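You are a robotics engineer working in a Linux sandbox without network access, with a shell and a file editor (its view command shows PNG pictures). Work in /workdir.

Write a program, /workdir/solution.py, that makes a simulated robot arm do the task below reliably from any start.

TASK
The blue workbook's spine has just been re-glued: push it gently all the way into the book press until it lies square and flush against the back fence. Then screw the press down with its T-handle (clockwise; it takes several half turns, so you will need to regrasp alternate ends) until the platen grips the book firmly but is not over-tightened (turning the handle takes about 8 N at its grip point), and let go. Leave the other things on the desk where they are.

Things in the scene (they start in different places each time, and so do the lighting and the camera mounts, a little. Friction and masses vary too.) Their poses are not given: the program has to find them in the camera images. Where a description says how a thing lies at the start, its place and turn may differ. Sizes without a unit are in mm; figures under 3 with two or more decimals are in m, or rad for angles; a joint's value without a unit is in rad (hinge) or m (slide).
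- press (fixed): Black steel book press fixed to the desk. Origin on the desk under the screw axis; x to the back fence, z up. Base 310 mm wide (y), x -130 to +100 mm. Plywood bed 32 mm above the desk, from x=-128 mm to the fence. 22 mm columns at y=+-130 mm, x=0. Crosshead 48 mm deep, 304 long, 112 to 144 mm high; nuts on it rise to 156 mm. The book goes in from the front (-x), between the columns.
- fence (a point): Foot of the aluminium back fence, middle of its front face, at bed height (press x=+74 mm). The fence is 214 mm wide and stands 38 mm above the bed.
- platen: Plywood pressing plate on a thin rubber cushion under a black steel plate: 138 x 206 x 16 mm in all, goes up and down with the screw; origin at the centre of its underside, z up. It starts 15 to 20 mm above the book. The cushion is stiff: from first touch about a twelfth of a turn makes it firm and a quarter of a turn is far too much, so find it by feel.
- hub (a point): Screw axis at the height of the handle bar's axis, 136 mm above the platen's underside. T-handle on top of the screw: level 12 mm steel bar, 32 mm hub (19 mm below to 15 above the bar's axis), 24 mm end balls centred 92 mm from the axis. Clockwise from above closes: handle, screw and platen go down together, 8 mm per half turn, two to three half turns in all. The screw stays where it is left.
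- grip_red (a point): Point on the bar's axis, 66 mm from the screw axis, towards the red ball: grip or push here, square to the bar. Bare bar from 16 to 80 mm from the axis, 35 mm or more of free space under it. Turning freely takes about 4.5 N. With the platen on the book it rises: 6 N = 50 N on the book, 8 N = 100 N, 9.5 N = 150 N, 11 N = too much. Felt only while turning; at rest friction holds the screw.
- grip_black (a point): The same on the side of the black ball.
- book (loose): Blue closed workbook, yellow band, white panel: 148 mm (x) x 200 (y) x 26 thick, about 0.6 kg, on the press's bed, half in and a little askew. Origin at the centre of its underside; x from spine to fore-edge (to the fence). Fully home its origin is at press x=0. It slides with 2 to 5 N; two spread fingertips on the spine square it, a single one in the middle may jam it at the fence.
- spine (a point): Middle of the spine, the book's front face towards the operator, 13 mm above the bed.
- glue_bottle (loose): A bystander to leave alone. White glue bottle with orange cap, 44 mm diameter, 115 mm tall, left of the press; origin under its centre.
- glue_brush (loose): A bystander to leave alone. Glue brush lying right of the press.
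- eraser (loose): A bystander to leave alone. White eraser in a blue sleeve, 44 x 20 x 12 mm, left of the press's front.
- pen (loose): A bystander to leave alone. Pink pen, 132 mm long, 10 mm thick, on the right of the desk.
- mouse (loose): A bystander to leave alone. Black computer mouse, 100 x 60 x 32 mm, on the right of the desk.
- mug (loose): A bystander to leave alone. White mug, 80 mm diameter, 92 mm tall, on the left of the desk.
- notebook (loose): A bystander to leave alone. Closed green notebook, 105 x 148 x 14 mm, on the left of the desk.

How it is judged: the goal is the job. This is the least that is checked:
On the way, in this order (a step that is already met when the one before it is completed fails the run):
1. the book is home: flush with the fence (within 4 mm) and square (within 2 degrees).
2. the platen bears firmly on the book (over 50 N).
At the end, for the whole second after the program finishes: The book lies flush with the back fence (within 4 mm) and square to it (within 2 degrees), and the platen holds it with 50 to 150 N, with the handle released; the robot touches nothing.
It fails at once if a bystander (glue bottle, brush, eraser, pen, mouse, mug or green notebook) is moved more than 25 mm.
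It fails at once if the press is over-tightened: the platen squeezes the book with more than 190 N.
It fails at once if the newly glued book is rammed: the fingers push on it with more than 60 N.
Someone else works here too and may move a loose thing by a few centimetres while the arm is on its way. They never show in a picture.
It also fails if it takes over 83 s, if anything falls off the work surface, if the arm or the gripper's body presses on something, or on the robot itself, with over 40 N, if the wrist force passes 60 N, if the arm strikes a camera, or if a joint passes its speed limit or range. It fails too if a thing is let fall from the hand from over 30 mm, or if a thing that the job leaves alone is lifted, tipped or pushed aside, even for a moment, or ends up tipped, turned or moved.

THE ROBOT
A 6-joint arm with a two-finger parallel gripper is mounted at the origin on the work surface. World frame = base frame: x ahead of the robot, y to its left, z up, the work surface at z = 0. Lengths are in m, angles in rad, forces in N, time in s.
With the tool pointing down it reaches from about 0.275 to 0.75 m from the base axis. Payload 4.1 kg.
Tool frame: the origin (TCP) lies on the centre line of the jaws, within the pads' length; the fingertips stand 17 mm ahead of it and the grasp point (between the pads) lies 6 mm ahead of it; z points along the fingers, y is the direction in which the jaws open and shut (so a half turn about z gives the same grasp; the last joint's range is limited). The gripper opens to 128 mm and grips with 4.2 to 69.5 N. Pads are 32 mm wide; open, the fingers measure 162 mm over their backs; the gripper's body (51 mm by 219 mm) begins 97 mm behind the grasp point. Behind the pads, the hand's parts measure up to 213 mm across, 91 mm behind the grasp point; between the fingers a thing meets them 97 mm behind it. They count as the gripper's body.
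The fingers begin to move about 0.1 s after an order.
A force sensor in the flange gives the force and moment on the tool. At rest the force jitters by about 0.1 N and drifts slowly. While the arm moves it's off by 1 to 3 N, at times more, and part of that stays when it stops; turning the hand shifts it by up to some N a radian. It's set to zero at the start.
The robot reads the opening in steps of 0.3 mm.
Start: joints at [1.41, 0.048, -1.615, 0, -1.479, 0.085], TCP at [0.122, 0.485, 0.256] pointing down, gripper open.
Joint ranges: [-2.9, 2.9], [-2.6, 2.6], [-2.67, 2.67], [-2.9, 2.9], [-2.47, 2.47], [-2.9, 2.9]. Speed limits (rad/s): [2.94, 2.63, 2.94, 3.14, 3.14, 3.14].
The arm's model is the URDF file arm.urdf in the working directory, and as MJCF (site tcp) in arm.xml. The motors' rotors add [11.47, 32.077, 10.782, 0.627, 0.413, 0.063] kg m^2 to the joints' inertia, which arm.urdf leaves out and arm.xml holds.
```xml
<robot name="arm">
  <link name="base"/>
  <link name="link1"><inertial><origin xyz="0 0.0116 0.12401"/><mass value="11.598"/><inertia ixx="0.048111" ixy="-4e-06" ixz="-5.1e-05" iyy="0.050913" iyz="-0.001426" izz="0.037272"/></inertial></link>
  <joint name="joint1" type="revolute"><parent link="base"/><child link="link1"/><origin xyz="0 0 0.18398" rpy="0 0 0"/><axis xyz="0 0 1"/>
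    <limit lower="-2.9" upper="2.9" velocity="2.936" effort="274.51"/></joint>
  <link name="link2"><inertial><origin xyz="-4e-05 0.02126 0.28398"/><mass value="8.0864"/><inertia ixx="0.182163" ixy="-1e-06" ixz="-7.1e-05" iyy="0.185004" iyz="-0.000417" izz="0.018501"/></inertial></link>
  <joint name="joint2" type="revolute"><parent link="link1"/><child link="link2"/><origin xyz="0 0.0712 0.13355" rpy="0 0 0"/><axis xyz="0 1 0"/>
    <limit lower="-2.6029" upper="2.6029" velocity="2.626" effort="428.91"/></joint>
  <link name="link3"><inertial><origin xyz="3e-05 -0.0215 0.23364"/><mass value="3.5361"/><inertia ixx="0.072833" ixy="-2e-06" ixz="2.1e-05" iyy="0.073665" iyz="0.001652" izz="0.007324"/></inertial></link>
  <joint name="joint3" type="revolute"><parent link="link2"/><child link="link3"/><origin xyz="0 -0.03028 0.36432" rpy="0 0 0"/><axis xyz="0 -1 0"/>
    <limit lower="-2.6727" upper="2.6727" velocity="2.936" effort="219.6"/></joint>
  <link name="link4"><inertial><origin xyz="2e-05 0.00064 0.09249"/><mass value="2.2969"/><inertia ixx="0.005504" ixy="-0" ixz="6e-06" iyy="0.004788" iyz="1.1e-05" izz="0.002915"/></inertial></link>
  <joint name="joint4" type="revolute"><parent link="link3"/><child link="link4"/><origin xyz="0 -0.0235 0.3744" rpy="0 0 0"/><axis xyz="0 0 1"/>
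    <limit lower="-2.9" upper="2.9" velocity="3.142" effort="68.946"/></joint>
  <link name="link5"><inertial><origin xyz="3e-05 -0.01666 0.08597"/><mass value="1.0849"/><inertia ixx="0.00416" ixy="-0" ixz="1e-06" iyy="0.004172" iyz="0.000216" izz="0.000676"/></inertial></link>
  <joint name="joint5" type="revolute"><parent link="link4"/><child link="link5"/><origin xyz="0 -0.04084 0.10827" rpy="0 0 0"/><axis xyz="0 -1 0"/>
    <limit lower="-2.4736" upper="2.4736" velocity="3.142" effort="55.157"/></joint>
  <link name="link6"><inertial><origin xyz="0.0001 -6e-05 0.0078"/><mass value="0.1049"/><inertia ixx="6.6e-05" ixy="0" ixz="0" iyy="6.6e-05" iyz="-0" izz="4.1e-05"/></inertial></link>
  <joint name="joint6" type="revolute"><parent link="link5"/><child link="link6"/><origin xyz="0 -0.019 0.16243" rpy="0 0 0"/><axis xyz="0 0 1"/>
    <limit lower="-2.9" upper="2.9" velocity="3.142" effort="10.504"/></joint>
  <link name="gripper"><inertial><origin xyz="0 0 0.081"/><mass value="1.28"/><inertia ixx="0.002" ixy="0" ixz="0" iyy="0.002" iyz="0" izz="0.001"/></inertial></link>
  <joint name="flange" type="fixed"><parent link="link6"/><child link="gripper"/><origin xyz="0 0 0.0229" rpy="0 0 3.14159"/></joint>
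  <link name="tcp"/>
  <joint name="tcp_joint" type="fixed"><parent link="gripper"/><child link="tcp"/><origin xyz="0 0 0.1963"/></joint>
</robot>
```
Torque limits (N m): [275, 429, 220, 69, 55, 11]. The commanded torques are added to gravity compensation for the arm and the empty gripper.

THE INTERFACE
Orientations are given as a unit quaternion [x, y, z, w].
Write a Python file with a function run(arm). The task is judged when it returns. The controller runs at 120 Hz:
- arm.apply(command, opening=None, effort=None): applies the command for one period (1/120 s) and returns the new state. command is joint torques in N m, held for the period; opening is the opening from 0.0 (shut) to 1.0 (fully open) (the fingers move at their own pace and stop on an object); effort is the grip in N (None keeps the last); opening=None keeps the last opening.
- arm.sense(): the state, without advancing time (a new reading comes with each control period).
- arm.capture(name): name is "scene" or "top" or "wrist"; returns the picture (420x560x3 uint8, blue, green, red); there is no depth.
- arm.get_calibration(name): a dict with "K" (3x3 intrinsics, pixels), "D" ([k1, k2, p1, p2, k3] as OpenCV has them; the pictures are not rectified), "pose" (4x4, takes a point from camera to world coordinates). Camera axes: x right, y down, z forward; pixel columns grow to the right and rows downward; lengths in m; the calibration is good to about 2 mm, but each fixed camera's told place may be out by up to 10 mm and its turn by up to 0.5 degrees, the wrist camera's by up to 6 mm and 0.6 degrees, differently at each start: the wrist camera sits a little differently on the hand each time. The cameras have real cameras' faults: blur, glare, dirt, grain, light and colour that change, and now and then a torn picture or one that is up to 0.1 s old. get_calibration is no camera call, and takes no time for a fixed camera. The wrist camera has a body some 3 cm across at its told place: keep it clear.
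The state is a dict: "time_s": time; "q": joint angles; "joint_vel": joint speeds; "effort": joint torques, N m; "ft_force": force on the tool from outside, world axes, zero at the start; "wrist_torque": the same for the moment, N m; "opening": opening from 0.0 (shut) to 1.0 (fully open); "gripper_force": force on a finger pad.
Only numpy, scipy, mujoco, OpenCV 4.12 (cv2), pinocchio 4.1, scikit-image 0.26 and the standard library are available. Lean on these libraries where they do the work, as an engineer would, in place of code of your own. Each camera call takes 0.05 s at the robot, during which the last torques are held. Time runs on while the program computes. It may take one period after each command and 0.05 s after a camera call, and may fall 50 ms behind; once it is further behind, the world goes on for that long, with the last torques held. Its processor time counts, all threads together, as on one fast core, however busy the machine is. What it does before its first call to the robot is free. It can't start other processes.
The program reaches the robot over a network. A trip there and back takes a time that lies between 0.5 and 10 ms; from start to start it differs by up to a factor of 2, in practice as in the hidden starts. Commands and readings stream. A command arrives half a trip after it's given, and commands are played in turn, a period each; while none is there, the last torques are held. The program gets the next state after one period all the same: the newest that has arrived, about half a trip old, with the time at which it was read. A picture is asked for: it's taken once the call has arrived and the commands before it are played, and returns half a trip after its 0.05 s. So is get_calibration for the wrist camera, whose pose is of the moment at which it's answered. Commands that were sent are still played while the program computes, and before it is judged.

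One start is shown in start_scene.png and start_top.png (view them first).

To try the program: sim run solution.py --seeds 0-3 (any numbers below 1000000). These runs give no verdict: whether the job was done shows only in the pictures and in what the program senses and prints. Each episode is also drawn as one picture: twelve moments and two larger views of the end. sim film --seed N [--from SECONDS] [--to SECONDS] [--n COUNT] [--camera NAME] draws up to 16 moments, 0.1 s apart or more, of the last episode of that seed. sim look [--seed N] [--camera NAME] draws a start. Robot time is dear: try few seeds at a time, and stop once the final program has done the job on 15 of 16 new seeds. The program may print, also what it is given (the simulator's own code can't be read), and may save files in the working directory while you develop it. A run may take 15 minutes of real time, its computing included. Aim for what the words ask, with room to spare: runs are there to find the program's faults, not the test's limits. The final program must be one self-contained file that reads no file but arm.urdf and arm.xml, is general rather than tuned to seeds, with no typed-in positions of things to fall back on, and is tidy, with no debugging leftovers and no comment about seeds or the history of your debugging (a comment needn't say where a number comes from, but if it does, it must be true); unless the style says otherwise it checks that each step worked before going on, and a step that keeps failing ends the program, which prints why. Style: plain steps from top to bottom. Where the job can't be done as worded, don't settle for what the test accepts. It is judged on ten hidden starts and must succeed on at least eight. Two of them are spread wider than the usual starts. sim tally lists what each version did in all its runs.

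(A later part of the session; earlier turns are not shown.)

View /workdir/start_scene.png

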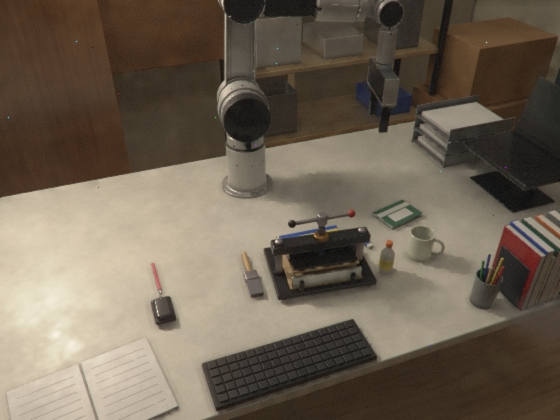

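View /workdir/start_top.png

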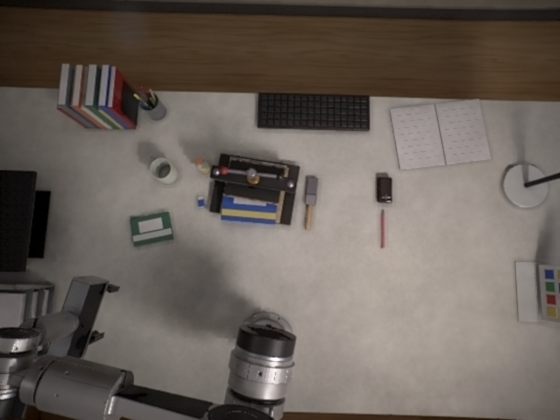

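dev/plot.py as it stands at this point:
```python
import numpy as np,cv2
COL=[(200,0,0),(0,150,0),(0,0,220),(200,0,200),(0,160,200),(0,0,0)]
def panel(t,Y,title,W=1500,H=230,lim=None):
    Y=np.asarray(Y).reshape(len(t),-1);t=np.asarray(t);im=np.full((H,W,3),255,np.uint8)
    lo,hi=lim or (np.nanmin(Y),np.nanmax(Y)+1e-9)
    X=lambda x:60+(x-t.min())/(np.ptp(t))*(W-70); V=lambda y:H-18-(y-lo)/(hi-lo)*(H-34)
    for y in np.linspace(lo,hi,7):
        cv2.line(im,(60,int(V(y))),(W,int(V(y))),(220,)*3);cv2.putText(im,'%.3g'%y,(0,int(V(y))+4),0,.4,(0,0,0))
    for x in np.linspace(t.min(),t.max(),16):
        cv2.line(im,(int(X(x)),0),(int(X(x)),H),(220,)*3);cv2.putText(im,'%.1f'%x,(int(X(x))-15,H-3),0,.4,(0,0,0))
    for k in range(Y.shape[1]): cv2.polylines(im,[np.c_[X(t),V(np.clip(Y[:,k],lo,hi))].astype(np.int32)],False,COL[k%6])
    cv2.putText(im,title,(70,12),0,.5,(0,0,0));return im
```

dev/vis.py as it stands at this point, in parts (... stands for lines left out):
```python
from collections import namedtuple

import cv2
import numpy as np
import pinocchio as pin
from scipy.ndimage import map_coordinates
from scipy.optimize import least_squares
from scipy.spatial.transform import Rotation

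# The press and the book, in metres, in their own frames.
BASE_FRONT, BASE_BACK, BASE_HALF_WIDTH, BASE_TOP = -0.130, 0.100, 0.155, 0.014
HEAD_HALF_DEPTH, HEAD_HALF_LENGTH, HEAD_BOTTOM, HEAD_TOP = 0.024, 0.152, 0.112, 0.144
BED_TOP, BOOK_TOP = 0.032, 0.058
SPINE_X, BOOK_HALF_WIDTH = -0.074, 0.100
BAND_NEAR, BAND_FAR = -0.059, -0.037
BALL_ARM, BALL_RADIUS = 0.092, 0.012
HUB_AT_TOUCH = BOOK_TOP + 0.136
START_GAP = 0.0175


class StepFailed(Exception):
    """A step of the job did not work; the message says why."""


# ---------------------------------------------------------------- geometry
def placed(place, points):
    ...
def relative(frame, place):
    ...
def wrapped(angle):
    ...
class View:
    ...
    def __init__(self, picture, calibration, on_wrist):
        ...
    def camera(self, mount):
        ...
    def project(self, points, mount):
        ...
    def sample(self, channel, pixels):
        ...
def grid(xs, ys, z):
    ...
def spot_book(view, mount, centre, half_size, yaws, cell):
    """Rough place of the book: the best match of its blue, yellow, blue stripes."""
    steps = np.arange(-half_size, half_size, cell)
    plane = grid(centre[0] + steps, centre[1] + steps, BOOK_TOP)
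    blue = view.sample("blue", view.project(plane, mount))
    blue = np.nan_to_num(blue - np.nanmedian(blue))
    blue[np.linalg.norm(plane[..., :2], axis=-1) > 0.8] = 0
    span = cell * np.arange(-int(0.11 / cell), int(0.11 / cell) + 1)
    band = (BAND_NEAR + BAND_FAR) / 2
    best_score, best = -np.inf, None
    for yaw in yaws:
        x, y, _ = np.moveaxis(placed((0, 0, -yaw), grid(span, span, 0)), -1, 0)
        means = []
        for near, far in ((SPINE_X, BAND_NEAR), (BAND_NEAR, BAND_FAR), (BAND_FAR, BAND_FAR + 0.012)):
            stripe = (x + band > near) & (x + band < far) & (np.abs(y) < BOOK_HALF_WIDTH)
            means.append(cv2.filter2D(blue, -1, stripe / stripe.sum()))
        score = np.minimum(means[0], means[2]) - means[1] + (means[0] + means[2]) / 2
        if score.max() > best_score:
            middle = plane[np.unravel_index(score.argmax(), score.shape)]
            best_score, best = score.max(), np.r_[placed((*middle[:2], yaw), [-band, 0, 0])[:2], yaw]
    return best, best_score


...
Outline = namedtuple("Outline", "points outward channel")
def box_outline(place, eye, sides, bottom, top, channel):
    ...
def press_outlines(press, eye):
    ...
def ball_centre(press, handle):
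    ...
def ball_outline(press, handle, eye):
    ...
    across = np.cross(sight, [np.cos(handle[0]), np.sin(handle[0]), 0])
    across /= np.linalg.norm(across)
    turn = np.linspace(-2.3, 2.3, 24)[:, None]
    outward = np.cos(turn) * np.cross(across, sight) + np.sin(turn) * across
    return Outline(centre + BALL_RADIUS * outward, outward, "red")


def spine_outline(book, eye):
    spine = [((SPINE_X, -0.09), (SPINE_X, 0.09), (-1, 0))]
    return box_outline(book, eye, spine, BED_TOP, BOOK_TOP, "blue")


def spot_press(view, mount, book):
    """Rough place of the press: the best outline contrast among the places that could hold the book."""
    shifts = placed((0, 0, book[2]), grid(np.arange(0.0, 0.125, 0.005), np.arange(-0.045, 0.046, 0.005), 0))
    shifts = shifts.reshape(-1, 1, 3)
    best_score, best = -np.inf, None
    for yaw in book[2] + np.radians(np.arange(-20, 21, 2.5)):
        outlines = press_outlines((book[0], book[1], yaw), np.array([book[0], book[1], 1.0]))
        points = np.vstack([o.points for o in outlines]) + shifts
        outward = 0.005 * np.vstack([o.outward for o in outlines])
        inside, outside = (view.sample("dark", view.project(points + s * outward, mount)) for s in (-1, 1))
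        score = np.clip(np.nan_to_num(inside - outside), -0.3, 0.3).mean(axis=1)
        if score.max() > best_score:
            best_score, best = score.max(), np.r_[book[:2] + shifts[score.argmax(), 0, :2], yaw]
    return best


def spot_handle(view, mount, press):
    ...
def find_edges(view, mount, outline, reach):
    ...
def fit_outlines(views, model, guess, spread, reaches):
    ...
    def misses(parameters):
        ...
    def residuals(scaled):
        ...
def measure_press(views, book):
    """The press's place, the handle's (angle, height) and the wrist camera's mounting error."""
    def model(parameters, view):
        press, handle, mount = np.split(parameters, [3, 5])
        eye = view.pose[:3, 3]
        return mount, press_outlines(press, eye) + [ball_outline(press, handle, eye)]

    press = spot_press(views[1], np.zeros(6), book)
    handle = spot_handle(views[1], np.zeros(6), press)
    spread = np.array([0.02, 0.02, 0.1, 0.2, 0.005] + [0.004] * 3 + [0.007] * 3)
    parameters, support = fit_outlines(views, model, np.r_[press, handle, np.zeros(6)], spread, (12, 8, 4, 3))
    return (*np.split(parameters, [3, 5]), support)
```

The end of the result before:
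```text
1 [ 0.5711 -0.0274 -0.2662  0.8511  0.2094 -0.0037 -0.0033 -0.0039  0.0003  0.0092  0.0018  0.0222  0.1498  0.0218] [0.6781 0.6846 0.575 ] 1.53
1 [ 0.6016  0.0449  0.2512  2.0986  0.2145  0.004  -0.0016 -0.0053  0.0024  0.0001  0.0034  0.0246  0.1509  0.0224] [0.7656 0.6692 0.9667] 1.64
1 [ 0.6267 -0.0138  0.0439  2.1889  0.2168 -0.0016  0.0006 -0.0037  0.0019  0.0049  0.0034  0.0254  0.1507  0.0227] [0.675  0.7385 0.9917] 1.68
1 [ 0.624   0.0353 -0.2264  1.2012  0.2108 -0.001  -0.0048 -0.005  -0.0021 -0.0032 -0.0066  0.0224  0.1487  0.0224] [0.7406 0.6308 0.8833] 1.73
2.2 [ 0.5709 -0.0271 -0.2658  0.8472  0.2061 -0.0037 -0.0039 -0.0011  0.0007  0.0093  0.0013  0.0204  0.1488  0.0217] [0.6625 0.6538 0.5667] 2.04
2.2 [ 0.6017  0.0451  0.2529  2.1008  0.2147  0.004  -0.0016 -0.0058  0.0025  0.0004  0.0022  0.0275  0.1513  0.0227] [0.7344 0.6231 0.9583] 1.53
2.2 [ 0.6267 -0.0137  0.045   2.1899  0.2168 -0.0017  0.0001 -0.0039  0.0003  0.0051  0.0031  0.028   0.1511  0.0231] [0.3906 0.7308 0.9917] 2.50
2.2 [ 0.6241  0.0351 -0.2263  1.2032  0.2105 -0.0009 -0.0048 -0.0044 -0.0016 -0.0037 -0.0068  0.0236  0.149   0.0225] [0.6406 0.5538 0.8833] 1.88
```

```bash
cd /workdir; python3 - <<'E'
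v=open('dev/vis.py').read()
head='''"""Push the re-glued book home in the book press, then screw the press down by feel."""
'''
v=v.replace("from scipy.spatial.transform import Rotation\n","")
v=v.replace("0.155, 0.014","0.155, 0.020")
v=v.replace("HEAD_HALF_DEPTH, HEAD_HALF_LENGTH, HEAD_BOTTOM, HEAD_TOP = 0.024, 0.152, 0.112, 0.144",
"HEAD_HALF_DEPTH, HEAD_HALF_LENGTH = 0.0225, 0.150  # as the rounded crosshead appears from above\nHEAD_BOTTOM, HEAD_TOP = 0.112, 0.144")
v=v.replace("[0.02, 0.02, 0.1, 0.2, 0.005]","[0.02, 0.02, 0.1, 0.2, 0.002]")
v=v.replace("START_GAP = 0.0175\n",'''START_GAP, LEAST_GAP = 0.0175, 0.015
SCREW_LEAD = 0.008 / np.pi  # m per rad
GRIP_POINT = 0.066  # the radius at which the handle's forces are quoted

# The robot.
DT = 1 / 120
ROTOR_INERTIA = [11.47, 32.077, 10.782, 0.627, 0.413, 0.063]
BANDWIDTH = 25.0  # rad/s
FULL_OPENING, TIP_AHEAD, PAD_HALF_WIDTH, FLANGE_BEHIND = 0.128, 0.017, 0.016, 0.1963

# The job.
SURVEY_HEIGHT = 0.36
PUSH_HEIGHT, PUSH_TILT, SEATING_FORCE = 0.049, 0.30, 14.0
GRASP_RADIUS, GRASP_OPENING, GRASP_FORCE = 0.060, 0.045, 12.0
FIRM_RISE = 3.4  # N at the grip point, over free turning
''')
v=v.replace("stripe / stripe.sum())","np.float32(stripe / stripe.sum()))")
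v+='''

def measure_spine(view, mount, book):
    """The book's place with its distance and turn refined on the spine's edge, and the edge's support."""
    def model(parameters, view):
        return mount, [spine_outline(parameters, view.pose[:3, 3])]

    book, support = fit_outlines([view], model, book, np.array([0.02, 0.02, 0.1]), (12, 5, 3))
    return book, support[0]


# ------------------------------------------------------------------ motion

def tool_pose(position, yaw, tilt=0.0):
    """Fingers down, the camera's side towards yaw, and the fingertips swung that way by tilt."""
    return pin.SE3(pin.rpy.rpyToMatrix(np.pi, -tilt, yaw), np.array(position, float))


def smooth_steps(duration):
    """Minimum-jerk progress from 0 to 1, one value for each control period."""
    u = np.linspace(0, 1, int(duration / DT) + 1)[1:]
    return 10 * u**3 - 15 * u**4 + 6 * u**5


class Robot:
    """Computed-torque position control, with the gripper, the cameras and the wrist sensor."""

    def __init__(self, arm):
        self.model = pin.buildModelFromUrdf("arm.urdf")
        self.model.armature[:] = ROTOR_INERTIA
        self.model.gravity.linear[:] = 0
        self.data, self.tcp = self.model.createData(), self.model.getFrameId("tcp")
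        self.arm, self.state = arm, arm.sense()
        self.q, self.speed, self.integral = np.array(self.state["q"]), np.zeros(6), np.zeros(6)
        self.opening, self.effort = FULL_OPENING, 40.0
        self.wrench, self.bias = np.zeros(6), np.zeros(6)

    def pose(self, q=None):
        """The tool's pose at q, by default the measured one."""
        pin.framesForwardKinematics(self.model, self.data, np.array(self.state["q"] if q is None else q))
        return self.data.oMf[self.tcp].copy()

    def solve(self, target):
        """The joint angles near the present ones that put the tool at target."""
        q = self.q.copy()
        for _ in range(50):
            error = pin.log6(self.pose(q).actInv(target)).vector
            if np.abs(error).max() < 1e-7:
                if np.all(np.abs(q) < self.model.upperPositionLimit - 0.03):
                    return q
                break
            change = np.linalg.solve(pin.computeFrameJacobian(self.model, self.data, q, self.tcp), error)
            q += change * min(1.0, 0.3 / np.abs(change).max())
        raise StepFailed(f"the arm cannot reach {target.translation.round(3)}")

    def send(self, torque):
        self.state = self.arm.apply(torque, self.opening / FULL_OPENING, self.effort)
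        reading = np.r_[self.state["ft_force"], self.state["wrist_torque"]] - self.bias
        self.wrench += 0.3 * (reading - self.wrench)

    def step(self, q):
        """One control period towards the joint angles q."""
        speed = (q - self.q) / DT
        acceleration = np.clip((speed - self.speed) / DT, -8, 8)
        error = self.q - self.state["q"]
        self.integral += 4 * error * DT
        acceleration += BANDWIDTH**2 * (error + self.integral) + 1.6 * BANDWIDTH * (self.speed - self.state["joint_vel"])
        self.q, self.speed = q, speed
        self.send(pin.rnea(self.model, self.data, np.array(self.state["q"]), speed, acceleration).copy())

    def hold(self, duration):
        for _ in range(int(duration / DT)):
            self.step(self.q)

    def swing(self, target):
        """Move to target in joint space, well within the joints' speed limits."""
        start, change = self.q, self.solve(target) - self.q
        for progress in smooth_steps(max(0.8, np.max(np.abs(change) / [0.7, 0.6, 0.7, 0.9, 0.9, 1.1]))):
            self.step(start + progress * change)

    def follow(self, path, duration, force_limit=np.inf):
        """Track path(progress). Stops and returns False if the wrist force passes the limit."""
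        for progress in smooth_steps(duration):
            self.step(self.solve(path(progress)))
            if np.linalg.norm(self.wrench[:3]) > force_limit:
                return False
        return True

    def glide(self, target, duration, force_limit=np.inf):
        start = self.pose(self.q)
        return self.follow(lambda progress: pin.SE3.Interpolate(start, target, progress), duration, force_limit)

    def rise(self, height, duration):
        target = self.pose(self.q)
        target.translation[2] = height
        self.glide(target, duration)

    def zero_sensor(self):
        """Take the wrist sensor's reading at rest as its zero."""
        self.hold(0.1)
        readings = []
        for _ in range(24):
            self.step(self.q)
            readings.append(np.r_[self.state["ft_force"], self.state["wrist_torque"]])
        self.bias, self.wrench = np.mean(readings, axis=0), np.zeros(6)

    def look(self, camera):
        """The median of three pictures taken at rest. The arm is left on gravity compensation alone."""
        self.hold(0.25)
        self.integral[:] = 0
        self.send(np.zeros(6))
        picture = np.median([self.arm.capture(camera) for _ in range(3)], axis=0)
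        return View(picture, self.arm.get_calibration(camera), camera == "wrist")


# ----------------------------------------------------------------- the job

def find_book(robot):
    """Rough place of the book, from the camera above the desk."""
    for _ in range(3):
        view = robot.look("top")
        book, score = spot_book(view, np.zeros(6), view.pose[:2, 3], 0.5, np.radians(np.arange(-45, 46, 9)), 0.005)
        if score > 0.12:
            return book
    raise StepFailed("the top camera does not show the book")


def survey_press(robot, book):
    """Measure the press from three turns of the hand, which also shows up the camera's mounting error."""
    robot.rise(SURVEY_HEIGHT - 0.04, 0.6)
    for _ in range(2):
        views = []
        for turn, x, y in ((np.pi / 2, 0.04, -0.09), (0.0, -0.02, 0.0), (-np.pi / 2, 0.04, 0.09)):
            robot.swing(tool_pose(placed(book, [x, y, SURVEY_HEIGHT]), book[2] + turn))
            views.append(robot.look("wrist"))
        book, _ = spot_book(views[1], np.zeros(6), book, 0.25, book[2] + np.radians(np.arange(-15, 16, 5)), 0.004)
        press, handle, mount, support = measure_press(views, book)
        print(f"press at {press.round(4)}, handle {handle.round(4)}, mount {mount.round(4)}, edge support {support.round(2)}")
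        if support[0] > 0.4 and support[2] > 0.4:
            return press, handle, mount, book
    raise StepFailed("the press and its handle could not be made out")


def pushing_pose(press, spine, height=PUSH_HEIGHT):
    """The tool pose that puts the fingertips' leading corners on spine = (x, y, yaw), in the press's frame.

    The hand leans back as it nears the press, to keep its body and camera clear of the handle.
    """
    tilt = np.clip(PUSH_TILT + 2.0 * (spine[0] - SPINE_X), 0.05, PUSH_TILT)
    corner = tool_pose(placed(press, [spine[0], spine[1], height]), press[2] + spine[2], tilt)
    return corner * pin.SE3(np.eye(3), np.array([-PAD_HALF_WIDTH, 0, -TIP_AHEAD]))


def spine_in_press(press, book, standoff=0.0):
    return relative(press, (*placed(book, [SPINE_X - standoff, 0, 0])[:2], book[2]))


def hover_at_book(robot, press, mount, book):
    """Hover in front of the spine and measure the book afresh, as it may have been moved."""
    for _ in range(3):
        hover = spine_in_press(press, book, 0.05)
        hover[0] = min(hover[0], -0.16)
        if robot.pose().translation[2] > 0.3:
            robot.swing(pushing_pose(press, hover, 0.27))
        robot.glide(pushing_pose(press, hover, 0.10), 1.4)
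        view = robot.look("wrist")
        rough, score = spot_book(view, mount, book, 0.2, press[2] + np.radians(np.arange(-21, 22, 3)), 0.004)
        seen, support = measure_spine(view, mount, rough)
        print(f"book in the press at {relative(press, seen).round(4)}, match {score:.2f}, edge support {support:.2f}")
        if score > 0.3 and support > 0.4:
            return seen
        if score > 0.3:
            book = rough
    raise StepFailed("the book's spine could not be made out")


def push_book(robot, press, book):
    """Steer the book to the fence with two spread fingertips. Returns whether it seated at the right depth."""
    start, spine = spine_in_press(press, book, 0.015), spine_in_press(press, book)
    robot.glide(pushing_pose(press, start, 0.075), 0.8)
    robot.zero_sensor()
    if not robot.glide(pushing_pose(press, start), 1.2, force_limit=8.0):
        print("the fingers met something on the way down")
        robot.rise(0.10, 0.8)
        return False
    robot.zero_sensor()

    inward = placed((0, 0, press[2]), [1, 0, 0])
    steering = ([spine[0], max(spine[0] + 0.02, SPINE_X - 0.015)], [1, 0])
    x, speed, seated_for = start[0], 0.0, 0.0
    deadline = robot.state["time_s"] + 12
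    while seated_for < 0.4 and x < SPINE_X + 0.004 and robot.state["time_s"] < deadline:
        force = -robot.wrench[:3] @ inward
        cruise = np.interp(x, [SPINE_X - 0.012, SPINE_X - 0.002], [0.022, 0.006])
        speed += 0.15 * (np.clip(0.0025 * (SEATING_FORCE - force), -0.01, cruise) - speed)
        x += speed * DT
        askew = np.interp(x, *steering)
        robot.step(robot.solve(pushing_pose(press, (x, askew * spine[1], askew * spine[2]))))
        seated_for = seated_for + DT if force > SEATING_FORCE - 2 and abs(speed) < 0.003 else 0.0
    corner = robot.pose().act(np.array([PAD_HALF_WIDTH, 0, TIP_AHEAD]))
    short = SPINE_X - relative(press, (*corner[:2], 0))[0]
    print(f"pushed until {force:.1f} N, {1000 * short:.1f} mm short of home")
    robot.glide(pushing_pose(press, (min(x - 0.02, SPINE_X - 0.045), askew * spine[1], 0), 0.065), 1.0)
    return seated_for >= 0.4 and abs(short) < 0.003


def seat_book(robot, press, mount, book):
    """Push the book home, and confirm it both by touch and in a picture."""
    for _ in range(3):
        book = hover_at_book(robot, press, mount, book)
        if push_book(robot, press, book):
            book, support = measure_spine(robot.look("wrist"), mount, press)
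            x, _, yaw = relative(press, book)
            print(f"book seen {1000 * x:.1f} mm and {np.degrees(yaw):.1f} degrees from home, edge support {support:.2f}")
            if support > 0.4 and abs(x) < 0.003 and abs(yaw) < np.radians(1.5):
                return
    raise StepFailed("the book will not go home against the fence")


def handle_pose(press, yaw, height, radius=GRASP_RADIUS):
    """The tool on the end of the bar from which yaw points at the hub, jaws square to the bar."""
    return tool_pose(placed((press[0], press[1], yaw), [-radius, 0, height]), yaw)


def grasp_handle(robot, press, yaw, height):
    """From above the handle, come down on the bar and close on it."""
    robot.opening = GRASP_OPENING
    robot.swing(handle_pose(press, yaw, height + 0.05))
    robot.zero_sensor()
    if not robot.glide(handle_pose(press, yaw, height), 1.0, force_limit=10.0):
        robot.rise(height + 0.05, 0.6)
        raise StepFailed("the fingers met something on the way down to the handle")
    robot.zero_sensor()
    robot.opening, robot.effort = 0.0, GRASP_FORCE
    robot.hold(0.9)
    width = robot.state["opening"] * FULL_OPENING
    if not 0.009 < width < 0.016:
        release_handle(robot)
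        raise StepFailed(f"the jaws closed to {1000 * width:.1f} mm, not on the 12 mm bar")


def release_handle(robot):
    robot.opening = GRASP_OPENING
    robot.hold(0.6)
    robot.rise(robot.pose().translation[2] + 0.05, 0.6)


def turning_force(robot, press):
    """The clockwise torque on the screw, as a force at the grip point.

    The sideways force is taken from the wrist's moments, which are far steadier than its force readings.
    """
    moment = robot.wrench[3:]
    force_x, force_y = -moment[1] / FLANGE_BEHIND, moment[0] / FLANGE_BEHIND
    x, y = robot.pose().translation[:2] - press[:2]
    return (x * force_y - y * force_x + moment[2]) / GRIP_POINT


def screw_down(robot, press, handle):
    """Turn the handle in half turns until the force needed has risen by FIRM_RISE."""
    facing = np.arctan2(press[1], press[0])
    first_yaw = facing + (handle[0] - facing + 0.3) % np.pi - 0.3
    yaw, turned, free = first_yaw, 0.0, None
    robot.rise(0.12, 0.5)
    robot.glide(pushing_pose(press, (-0.15, 0, 0), 0.27), 1.2)
    while True:
        grasp_handle(robot, press, yaw, handle[1] - SCREW_LEAD * turned)
        speed, radius, forces, start = 0.0, GRASP_RADIUS, [], turned
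        while True:
            forces.append(turning_force(robot, press))
            rise = 0.0 if free is None else np.mean(forces[-10:]) - free
            left = yaw - (facing - np.pi / 2) + (0.7 if rise > 1.0 else 0.0)
            if rise > FIRM_RISE or left < 0.005:
                break
            cruise = np.interp(turned, [LEAST_GAP / SCREW_LEAD - 0.8, LEAST_GAP / SCREW_LEAD - 0.3], [0.9, 0.3])
            speed = min(speed + 2.0 * DT, cruise, np.sqrt(3.0 * left))
            yaw, turned = yaw - speed * DT, turned + speed * DT
            inward = robot.wrench[:2] @ [np.cos(yaw), np.sin(yaw)]
            radius = np.clip(radius - 0.0006 * inward * DT, GRASP_RADIUS - 0.005, GRASP_RADIUS + 0.005)
            robot.step(robot.solve(handle_pose(press, yaw, handle[1] - SCREW_LEAD * turned, radius)))
        if free is None:
            free = np.median(forces[60:])
        print(f"turned {np.degrees(turned):.0f} degrees: {np.median(forces[60:]):.2f} N on the way, {np.mean(forces[-10:]):.2f} N at the end")
        release_handle(robot)
        if rise > FIRM_RISE:
            return
        if turned > 3.2 * np.pi:
            raise StepFailed("the platen never met the book")
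        yaw += np.pi


def run(arm):
    cv2.setNumThreads(1)
    robot = Robot(arm)
    try:
        book = find_book(robot)
        press, handle, mount, book = survey_press(robot, book)
        seat_book(robot, press, mount, book)
        screw_down(robot, press, handle)
        print("done: the book is home and the press is firm")
    except StepFailed as reason:
        print(f"stopped: {reason}")
    robot.hold(0.3)
    robot.send(np.zeros(6))
'''
open('solution.py','w').write(head+v)
E
cat > dev/wrap.py <<'E'

import pickle as _p, time as _t
_run=run
class _A:
    def __init__(s,a): s.a=a;s.log=[];s.pics=[];s.buf=[]
    def apply(s,c,o=None,e=None):
        r=s.a.apply(c,o,e);s.log.append(dict(r,tau=c,o=o));return r
    def sense(s): return s.a.sense()
    def capture(s,n):
        r=s.a.capture(n);s.buf.append(r);return r
    def get_calibration(s,n):
        c=s.a.get_calibration(n);s.pics.append((n,s.buf,c));s.buf=[];return c
_sd=screw_down;_X={}
def screw_down(robot,press,handle):
    _X.update(press=press,handle=handle,t=robot.state['time_s']);return _sd(robot,press,handle)
def run(arm):
    a=_A(arm)
    try:_run(a)
    finally:
        a.apply(np.zeros(6))
        f='/workdir/dev/r_%d.pkl'%(_t.time()*1000%1e9);_p.dump((a.log,a.pics,_X),open(f,'wb'));print(f)
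E
cat > dev/go.sh <<'E'
cd /workdir; cat solution.py dev/wrap.py > dev/logged.py; sim run dev/logged.py --seeds $1
E
sh dev/go.sh 0-1
```

```text
seed 0: ran (27.44 s, 1.23 s of it while the program computed)
  peaks (forces smoothed over 0.04 s; joint_speed as a share of its limit): {'wrist_N': 16.69, 'joint_speed': 0.66}
  printed:
    press at [ 0.5707 -0.0273 -0.2671], handle [0.8498 0.2095], mount [-0.004  -0.0038 -0.0028  0.0002  0.0094  0.0031], edge support [0.82 0.74 0.97]
    book in the press at [-0.0519  0.0044  0.0112], match 1.06, edge support 1.00
    pushed until 13.4 N, -1.2 mm short of home
    book seen 6.4 mm and -0.1 degrees from home, edge support 1.00
    book in the press at [-0.0362 -0.0046 -0.0045], match 0.24, edge support 0.17
    book in the press at [-0.0363 -0.0046 -0.0057], match 0.24, edge support 0.14
    book in the press at [-0.0362 -0.0047 -0.0028], match 0.24, edge support 0.14
    stopped: the book's spine could not be made out
    /workdir/dev/r_220075904.pkl
seed 1: ran (28.0 s, 1.19 s of it while the program computed)
  peaks (forces smoothed over 0.04 s; joint_speed as a share of its limit): {'wrist_N': 16.3, 'joint_speed': 0.66}
  printed:
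    press at [0.6015 0.0447 0.2507], handle [2.0945 0.2127], mount [ 0.0035 -0.0026 -0.0017  0.0016  0.0011  0.0041], edge support [0.88 0.76 1.  ]
    book in the press at [-0.0654  0.0066  0.0171], match 1.37, edge support 1.00
    pushed until 13.5 N, -0.7 mm short of home
    book seen 5.8 mm and 0.1 degrees from home, edge support 1.00
    book in the press at [-0.0003 -0.0018  0.0015], match 0.30, edge support 1.00
    book in the press at [-0.0004 -0.0018  0.0013], match 0.30, edge support 1.00
    book in the press at [-0.0003 -0.0018  0.0004], match 0.29, edge support 1.00
    stopped: the book's spine could not be made out
    /workdir/dev/r_220079668.pkl
seed 0 drawn, picture: /workdir/pics/film_18_0.png
seed 1 drawn, picture: /workdir/pics/film_18_1.png
2 run
```

```bash
cd /workdir; cat > dev/v5.py <<'E'
import pickle,sys,cv2,numpy as np
rows=[]
for f in sys.argv[1:]:
    log,p,X=pickle.load(open(f,'rb'));rows.append(np.hstack([cv2.resize(p[i][1][0][:300],None,fx=1.3,fy=1.3) for i in (4,5,6) if i<len(p)]))
cv2.imwrite('dev/a.png',np.vstack(rows))
E
python3 dev/v5.py dev/r_*.pkl
```

View /workdir/dev/a.png

View /workdir/pics/film_18_0.png

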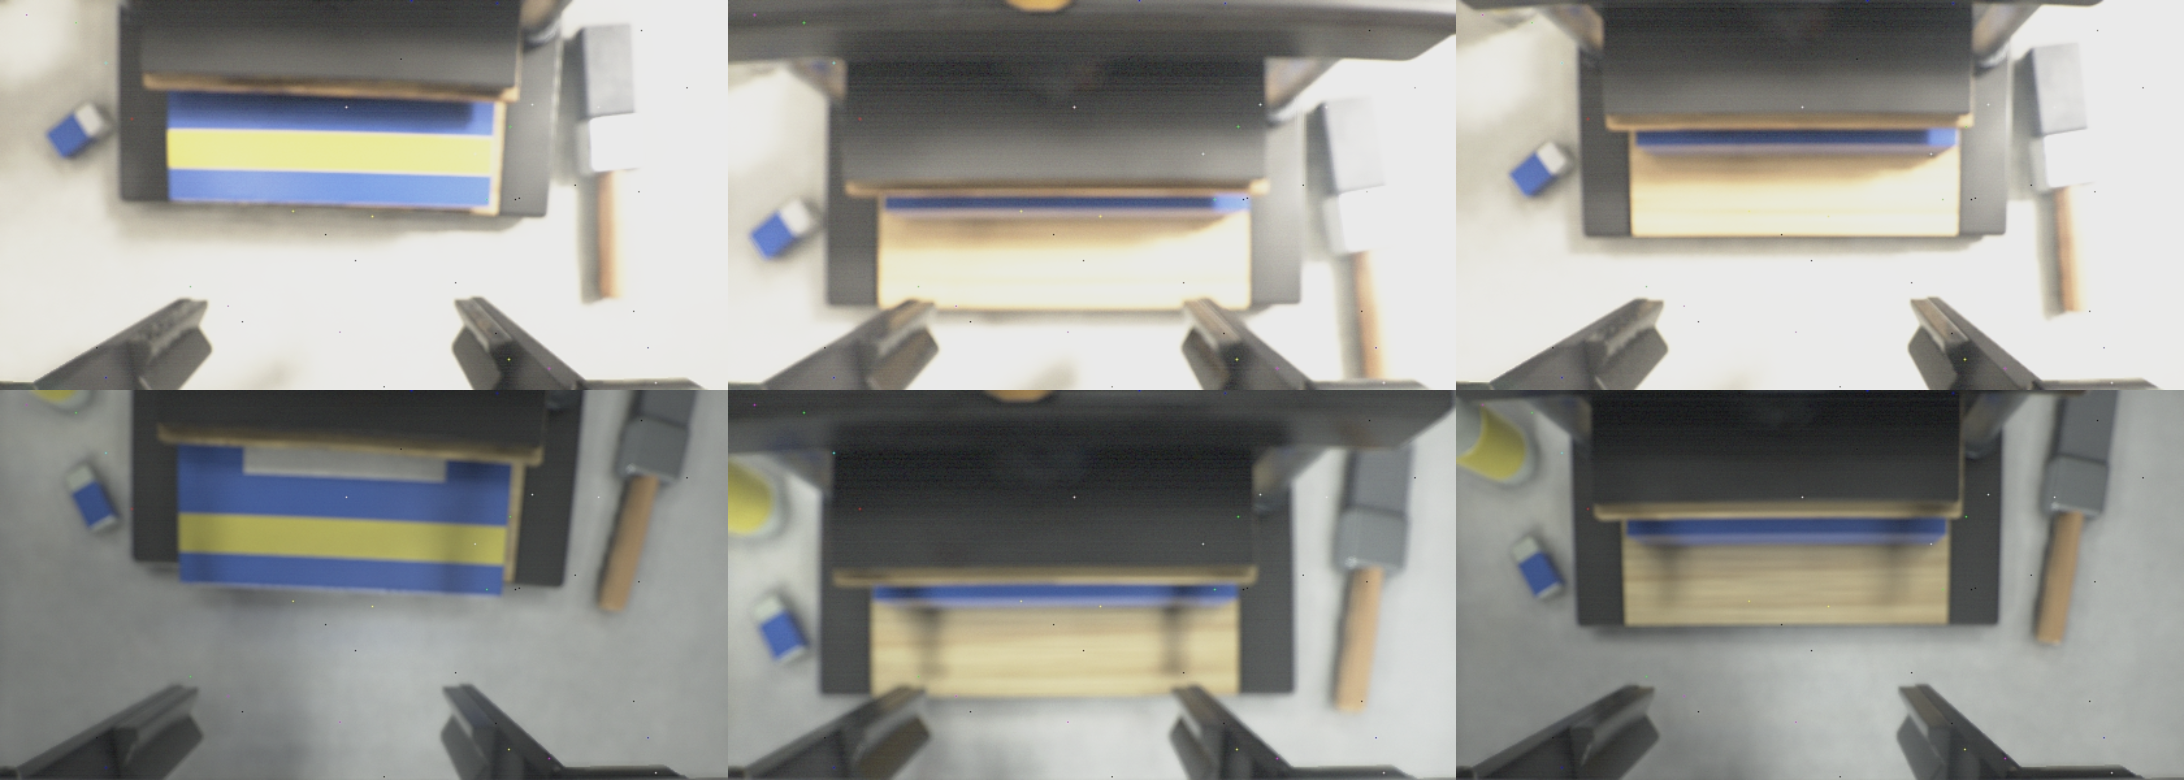

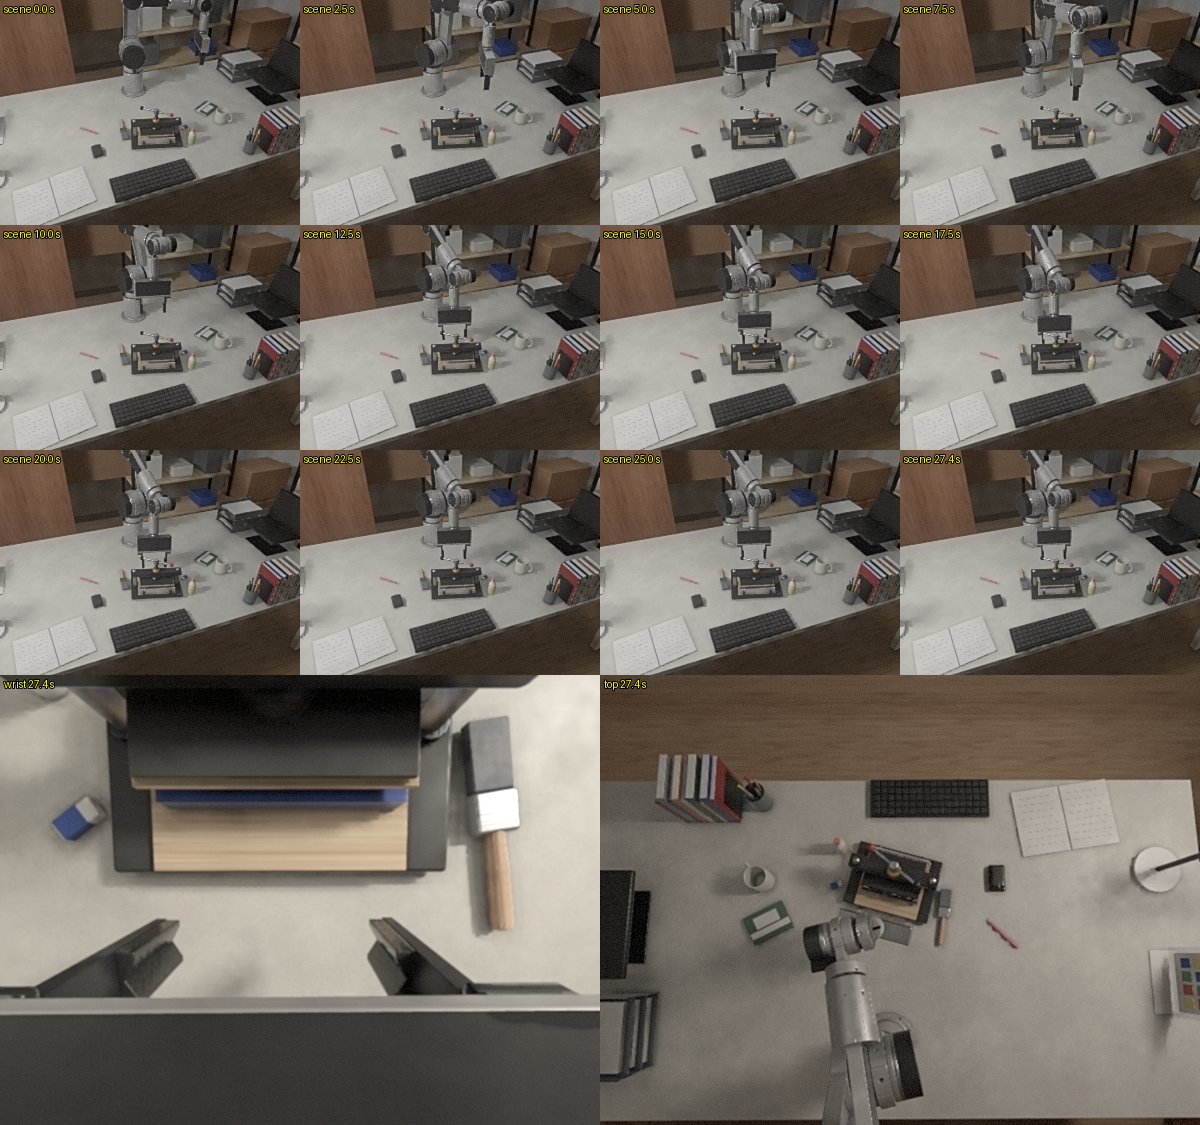

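```bash
cd /workdir; python3 - <<'E'
s=open('solution.py').read()
def between(a,b,new):
    global s
    i=s.index(a);j=s.index(b,i);s=s[:i]+new+s[j:]
between("def spine_outline","def spot_press","")
between("def measure_spine","# ------------------------------------------------------------------ motion",'''def measure_spine(view, mount, press):
    """The middle of the spine, (x, y, yaw) in the press's frame, from the front edge of the blue cover.

    Returns None unless that edge is straight and as long as the book.
    """
    xs, ys = np.arange(-0.23, -0.06, 0.0005), np.arange(-0.135, 0.135, 0.002)
    blue = view.sample("blue", view.project(placed(press, grid(xs, ys, BOOK_TOP)), mount))
    blue = np.nan_to_num(blue - np.median(view.channel["blue"][:200]))
    bluest = blue.max(axis=0)
    on_book = bluest > 0.4 * np.percentile(bluest, 75)
    if not 0.18 < 0.002 * on_book.sum() < 0.235:
        return None
    front, ys = xs[(blue > bluest / 2).argmax(axis=0)][on_book], ys[on_book]
    slope, offset = siegelslopes(front, ys)
    on_edge = np.abs(front - offset - slope * ys) < 0.002
    if 0.002 * on_edge.sum() < 0.15:
        return None
    middle = np.mean(np.percentile(ys[on_edge], [2, 98]))
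    return np.array([offset + slope * middle, middle, -np.arctan(slope)])


''')
s=s.replace("import least_squares\n","import least_squares\nfrom scipy.stats import siegelslopes\n")
between("def spine_in_press","def handle_pose",'''def look_at_spine(robot, press, mount, spine):
    """Put the camera over where the spine was last known to be, and measure it afresh."""
    for height in (0.115, 0.14, 0.17):
        position = placed(press, [min(spine[0], SPINE_X) - 0.076, 0, height])
        if robot.pose().translation[2] > 0.3:
            robot.swing(tool_pose([*position[:2], 0.29], press[2]))
        robot.glide(tool_pose(position, press[2]), 1.3)
        seen = measure_spine(robot.look("wrist"), mount, press)
        if seen is not None:
            print(f"spine {1000 * (SPINE_X - seen[0]):.1f} mm from home, {1000 * seen[1]:.1f} mm to the left, "
                  f"{np.degrees(seen[2]):.1f} degrees askew")
            return seen
    raise StepFailed("the book's spine could not be made out")


def push_book(robot, press, spine):
    """Steer the book to the fence with two spread fingertips. Returns whether it seated at the right depth."""
    start = spine - [0.015, 0, 0]
    robot.glide(pushing_pose(press, start, 0.075), 0.8)
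    robot.zero_sensor()
    if not robot.glide(pushing_pose(press, start), 1.2, force_limit=8.0):
        print("the fingers met something on the way down")
        robot.rise(0.10, 0.8)
        return False
    robot.zero_sensor()

    inward = placed((0, 0, press[2]), [1, 0, 0])
    steering = ([spine[0], max(spine[0] + 0.02, SPINE_X - 0.015)], [1, 0])
    x, speed, seated_for = start[0], 0.0, 0.0
    deadline = robot.state["time_s"] + 12
    while seated_for < 0.4 and x < SPINE_X + 0.005 and robot.state["time_s"] < deadline:
        force = -robot.wrench[:3] @ inward
        cruise = np.interp(x, [SPINE_X - 0.012, SPINE_X - 0.002], [0.022, 0.006])
        speed += 0.15 * (np.clip(0.0025 * (SEATING_FORCE - force), -0.01, cruise) - speed)
        x += speed * DT
        y, yaw = np.interp(x, *steering) * spine[1:]
        robot.step(robot.solve(pushing_pose(press, (x, y, yaw))))
        seated_for = seated_for + DT if force > SEATING_FORCE - 2 and abs(speed) < 0.003 else 0.0
    print(f"pushed with {force:.1f} N to {1000 * (SPINE_X - x):.1f} mm from home")
    robot.glide(pushing_pose(press, (x - 0.012, y, yaw)), 0.6)
    return seated_for >= 0.4 and abs(SPINE_X - x) < 0.004


def seat_book(robot, press, mount, book):
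    """Push the book home, and confirm it both by touch and in a picture."""
    spine = look_at_spine(robot, press, mount, relative(press, book) + [SPINE_X, 0, 0])
    for _ in range(3):
        seated = push_book(robot, press, spine)
        spine = look_at_spine(robot, press, mount, (SPINE_X,) if seated else spine)
        if seated and abs(SPINE_X - spine[0]) < 0.003 and abs(spine[2]) < np.radians(1.5):
            return
    raise StepFailed("the book will not go home against the fence")


''')
s=s.replace('''    robot.rise(0.12, 0.5)
    robot.glide(pushing_pose(press, (-0.15, 0, 0), 0.27), 1.2)
''','''    robot.rise(handle[1] + 0.06, 1.1)
''')
open('solution.py','w').write(s)
E
cat > dev/v6.py <<'E'
import pickle,sys,cv2,numpy as np
sys.path.insert(0,'.')
from solution import *
from plot import *
P=[]
for f in sys.argv[1:]:
    log,p,X=pickle.load(open(f,'rb'));log=[l for l in log if l['time_s']>X['t']];g=lambda k:np.array([l[k] for l in log]);t=g('time_s')
    m=pin.buildModelFromUrdf('arm.urdf');d=m.createData();pos=[];yaw=[]
    for q in g('q'):
        pin.framesForwardKinematics(m,d,q);T=d.oMf[m.getFrameId('tcp')];pos.append(T.translation.copy());yaw.append(np.arctan2(T.rotation[1,0],T.rotation[0,0]))
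    pos=np.array(pos);yaw=np.array(yaw);W=np.c_[g('ft_force'),g('wrist_torque')];o=np.array([1 if x is None else x for x in g('o')])
    B=np.zeros_like(W)
    for i in np.where((o[1:]==0)&(o[:-1]>0))[0]: B[i:]=W[i-23:i].mean(0)
    W-=B;r=pos[:,:2]-X['press'][:2];R=np.linalg.norm(r,axis=1)
    from scipy.ndimage import uniform_filter1d as uf
    W=uf(W,6,axis=0)
    tf=(r[:,0]*W[:,1]-r[:,1]*W[:,0]+W[:,5])/.066;tm=((r[:,0]*W[:,3]+r[:,1]*W[:,4])/.1963+W[:,5])/.066
    P+=[panel(t,np.c_[tf,tm,W[:,5]/.066],'T force(b) moment(g) Mz(r) '+f,W=1900,H=330,lim=(-3,12)),panel(t,np.c_[(W[:,:2]*r).sum(1)/R,W[:,2],(R-.06)*1000,g('gripper_force')],'Frad Fz dR grip',W=1900,lim=(-15,15)),panel(t,np.degrees(yaw),'yaw',W=1900,H=130)]
cv2.imwrite('dev/a.png',np.vstack(P))
E
rm dev/r_*; sh dev/go.sh 0-1; python3 dev/v6.py dev/r_*
```

View /workdir/dev/a.png

```text
seed 0: ran (53.13 s, 0.94 s of it while the program computed)
  peaks (forces smoothed over 0.04 s; joint_speed as a share of its limit): {'wrist_N': 18.91, 'joint_speed': 0.66}
  printed:
    press at [ 0.5707 -0.0273 -0.2671], handle [0.8498 0.2095], mount [-0.004  -0.0038 -0.0028  0.0002  0.0094  0.0031], edge support [0.82 0.74 0.97]
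    spine 51.9 mm from home, 2.0 mm to the left, 1.0 degrees askew
    pushed with 13.4 N to -1.6 mm from home
    spine -2.5 mm from home, -2.0 mm to the left, -0.0 degrees askew
    turned 141 degrees: 4.88 N on the way, 3.86 N at the end
    turned 321 degrees: 4.94 N on the way, 3.50 N at the end
    turned 386 degrees: 5.55 N on the way, 8.29 N at the end
    done: the book is home and the press is firm
    /workdir/dev/r_220233985.pkl
seed 1: ran (34.08 s, 0.96 s of it while the program computed)
  peaks (forces smoothed over 0.04 s; joint_speed as a share of its limit): {'wrist_N': 16.2, 'joint_speed': 0.66}
  printed:
    press at [0.6015 0.0447 0.2507], handle [2.0945 0.2127], mount [ 0.0035 -0.0026 -0.0017  0.0016  0.0011  0.0041], edge support [0.88 0.76 1.  ]
    spine 66.5 mm from home, 3.0 mm to the left, 1.0 degrees askew
    pushed with 13.6 N to -1.8 mm from home
    spine -1.0 mm from home, 1.0 mm to the left, -0.0 degrees askew
    turned 205 degrees: 4.99 N on the way, 3.36 N at the end
    stopped: the arm cannot reach [ 0.606 -0.015  0.254]
    /workdir/dev/r_220202451.pkl
seed 0 drawn, picture: /workdir/pics/film_20_0.png
seed 1 drawn, picture: /workdir/pics/film_20_1.png
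2 run
```

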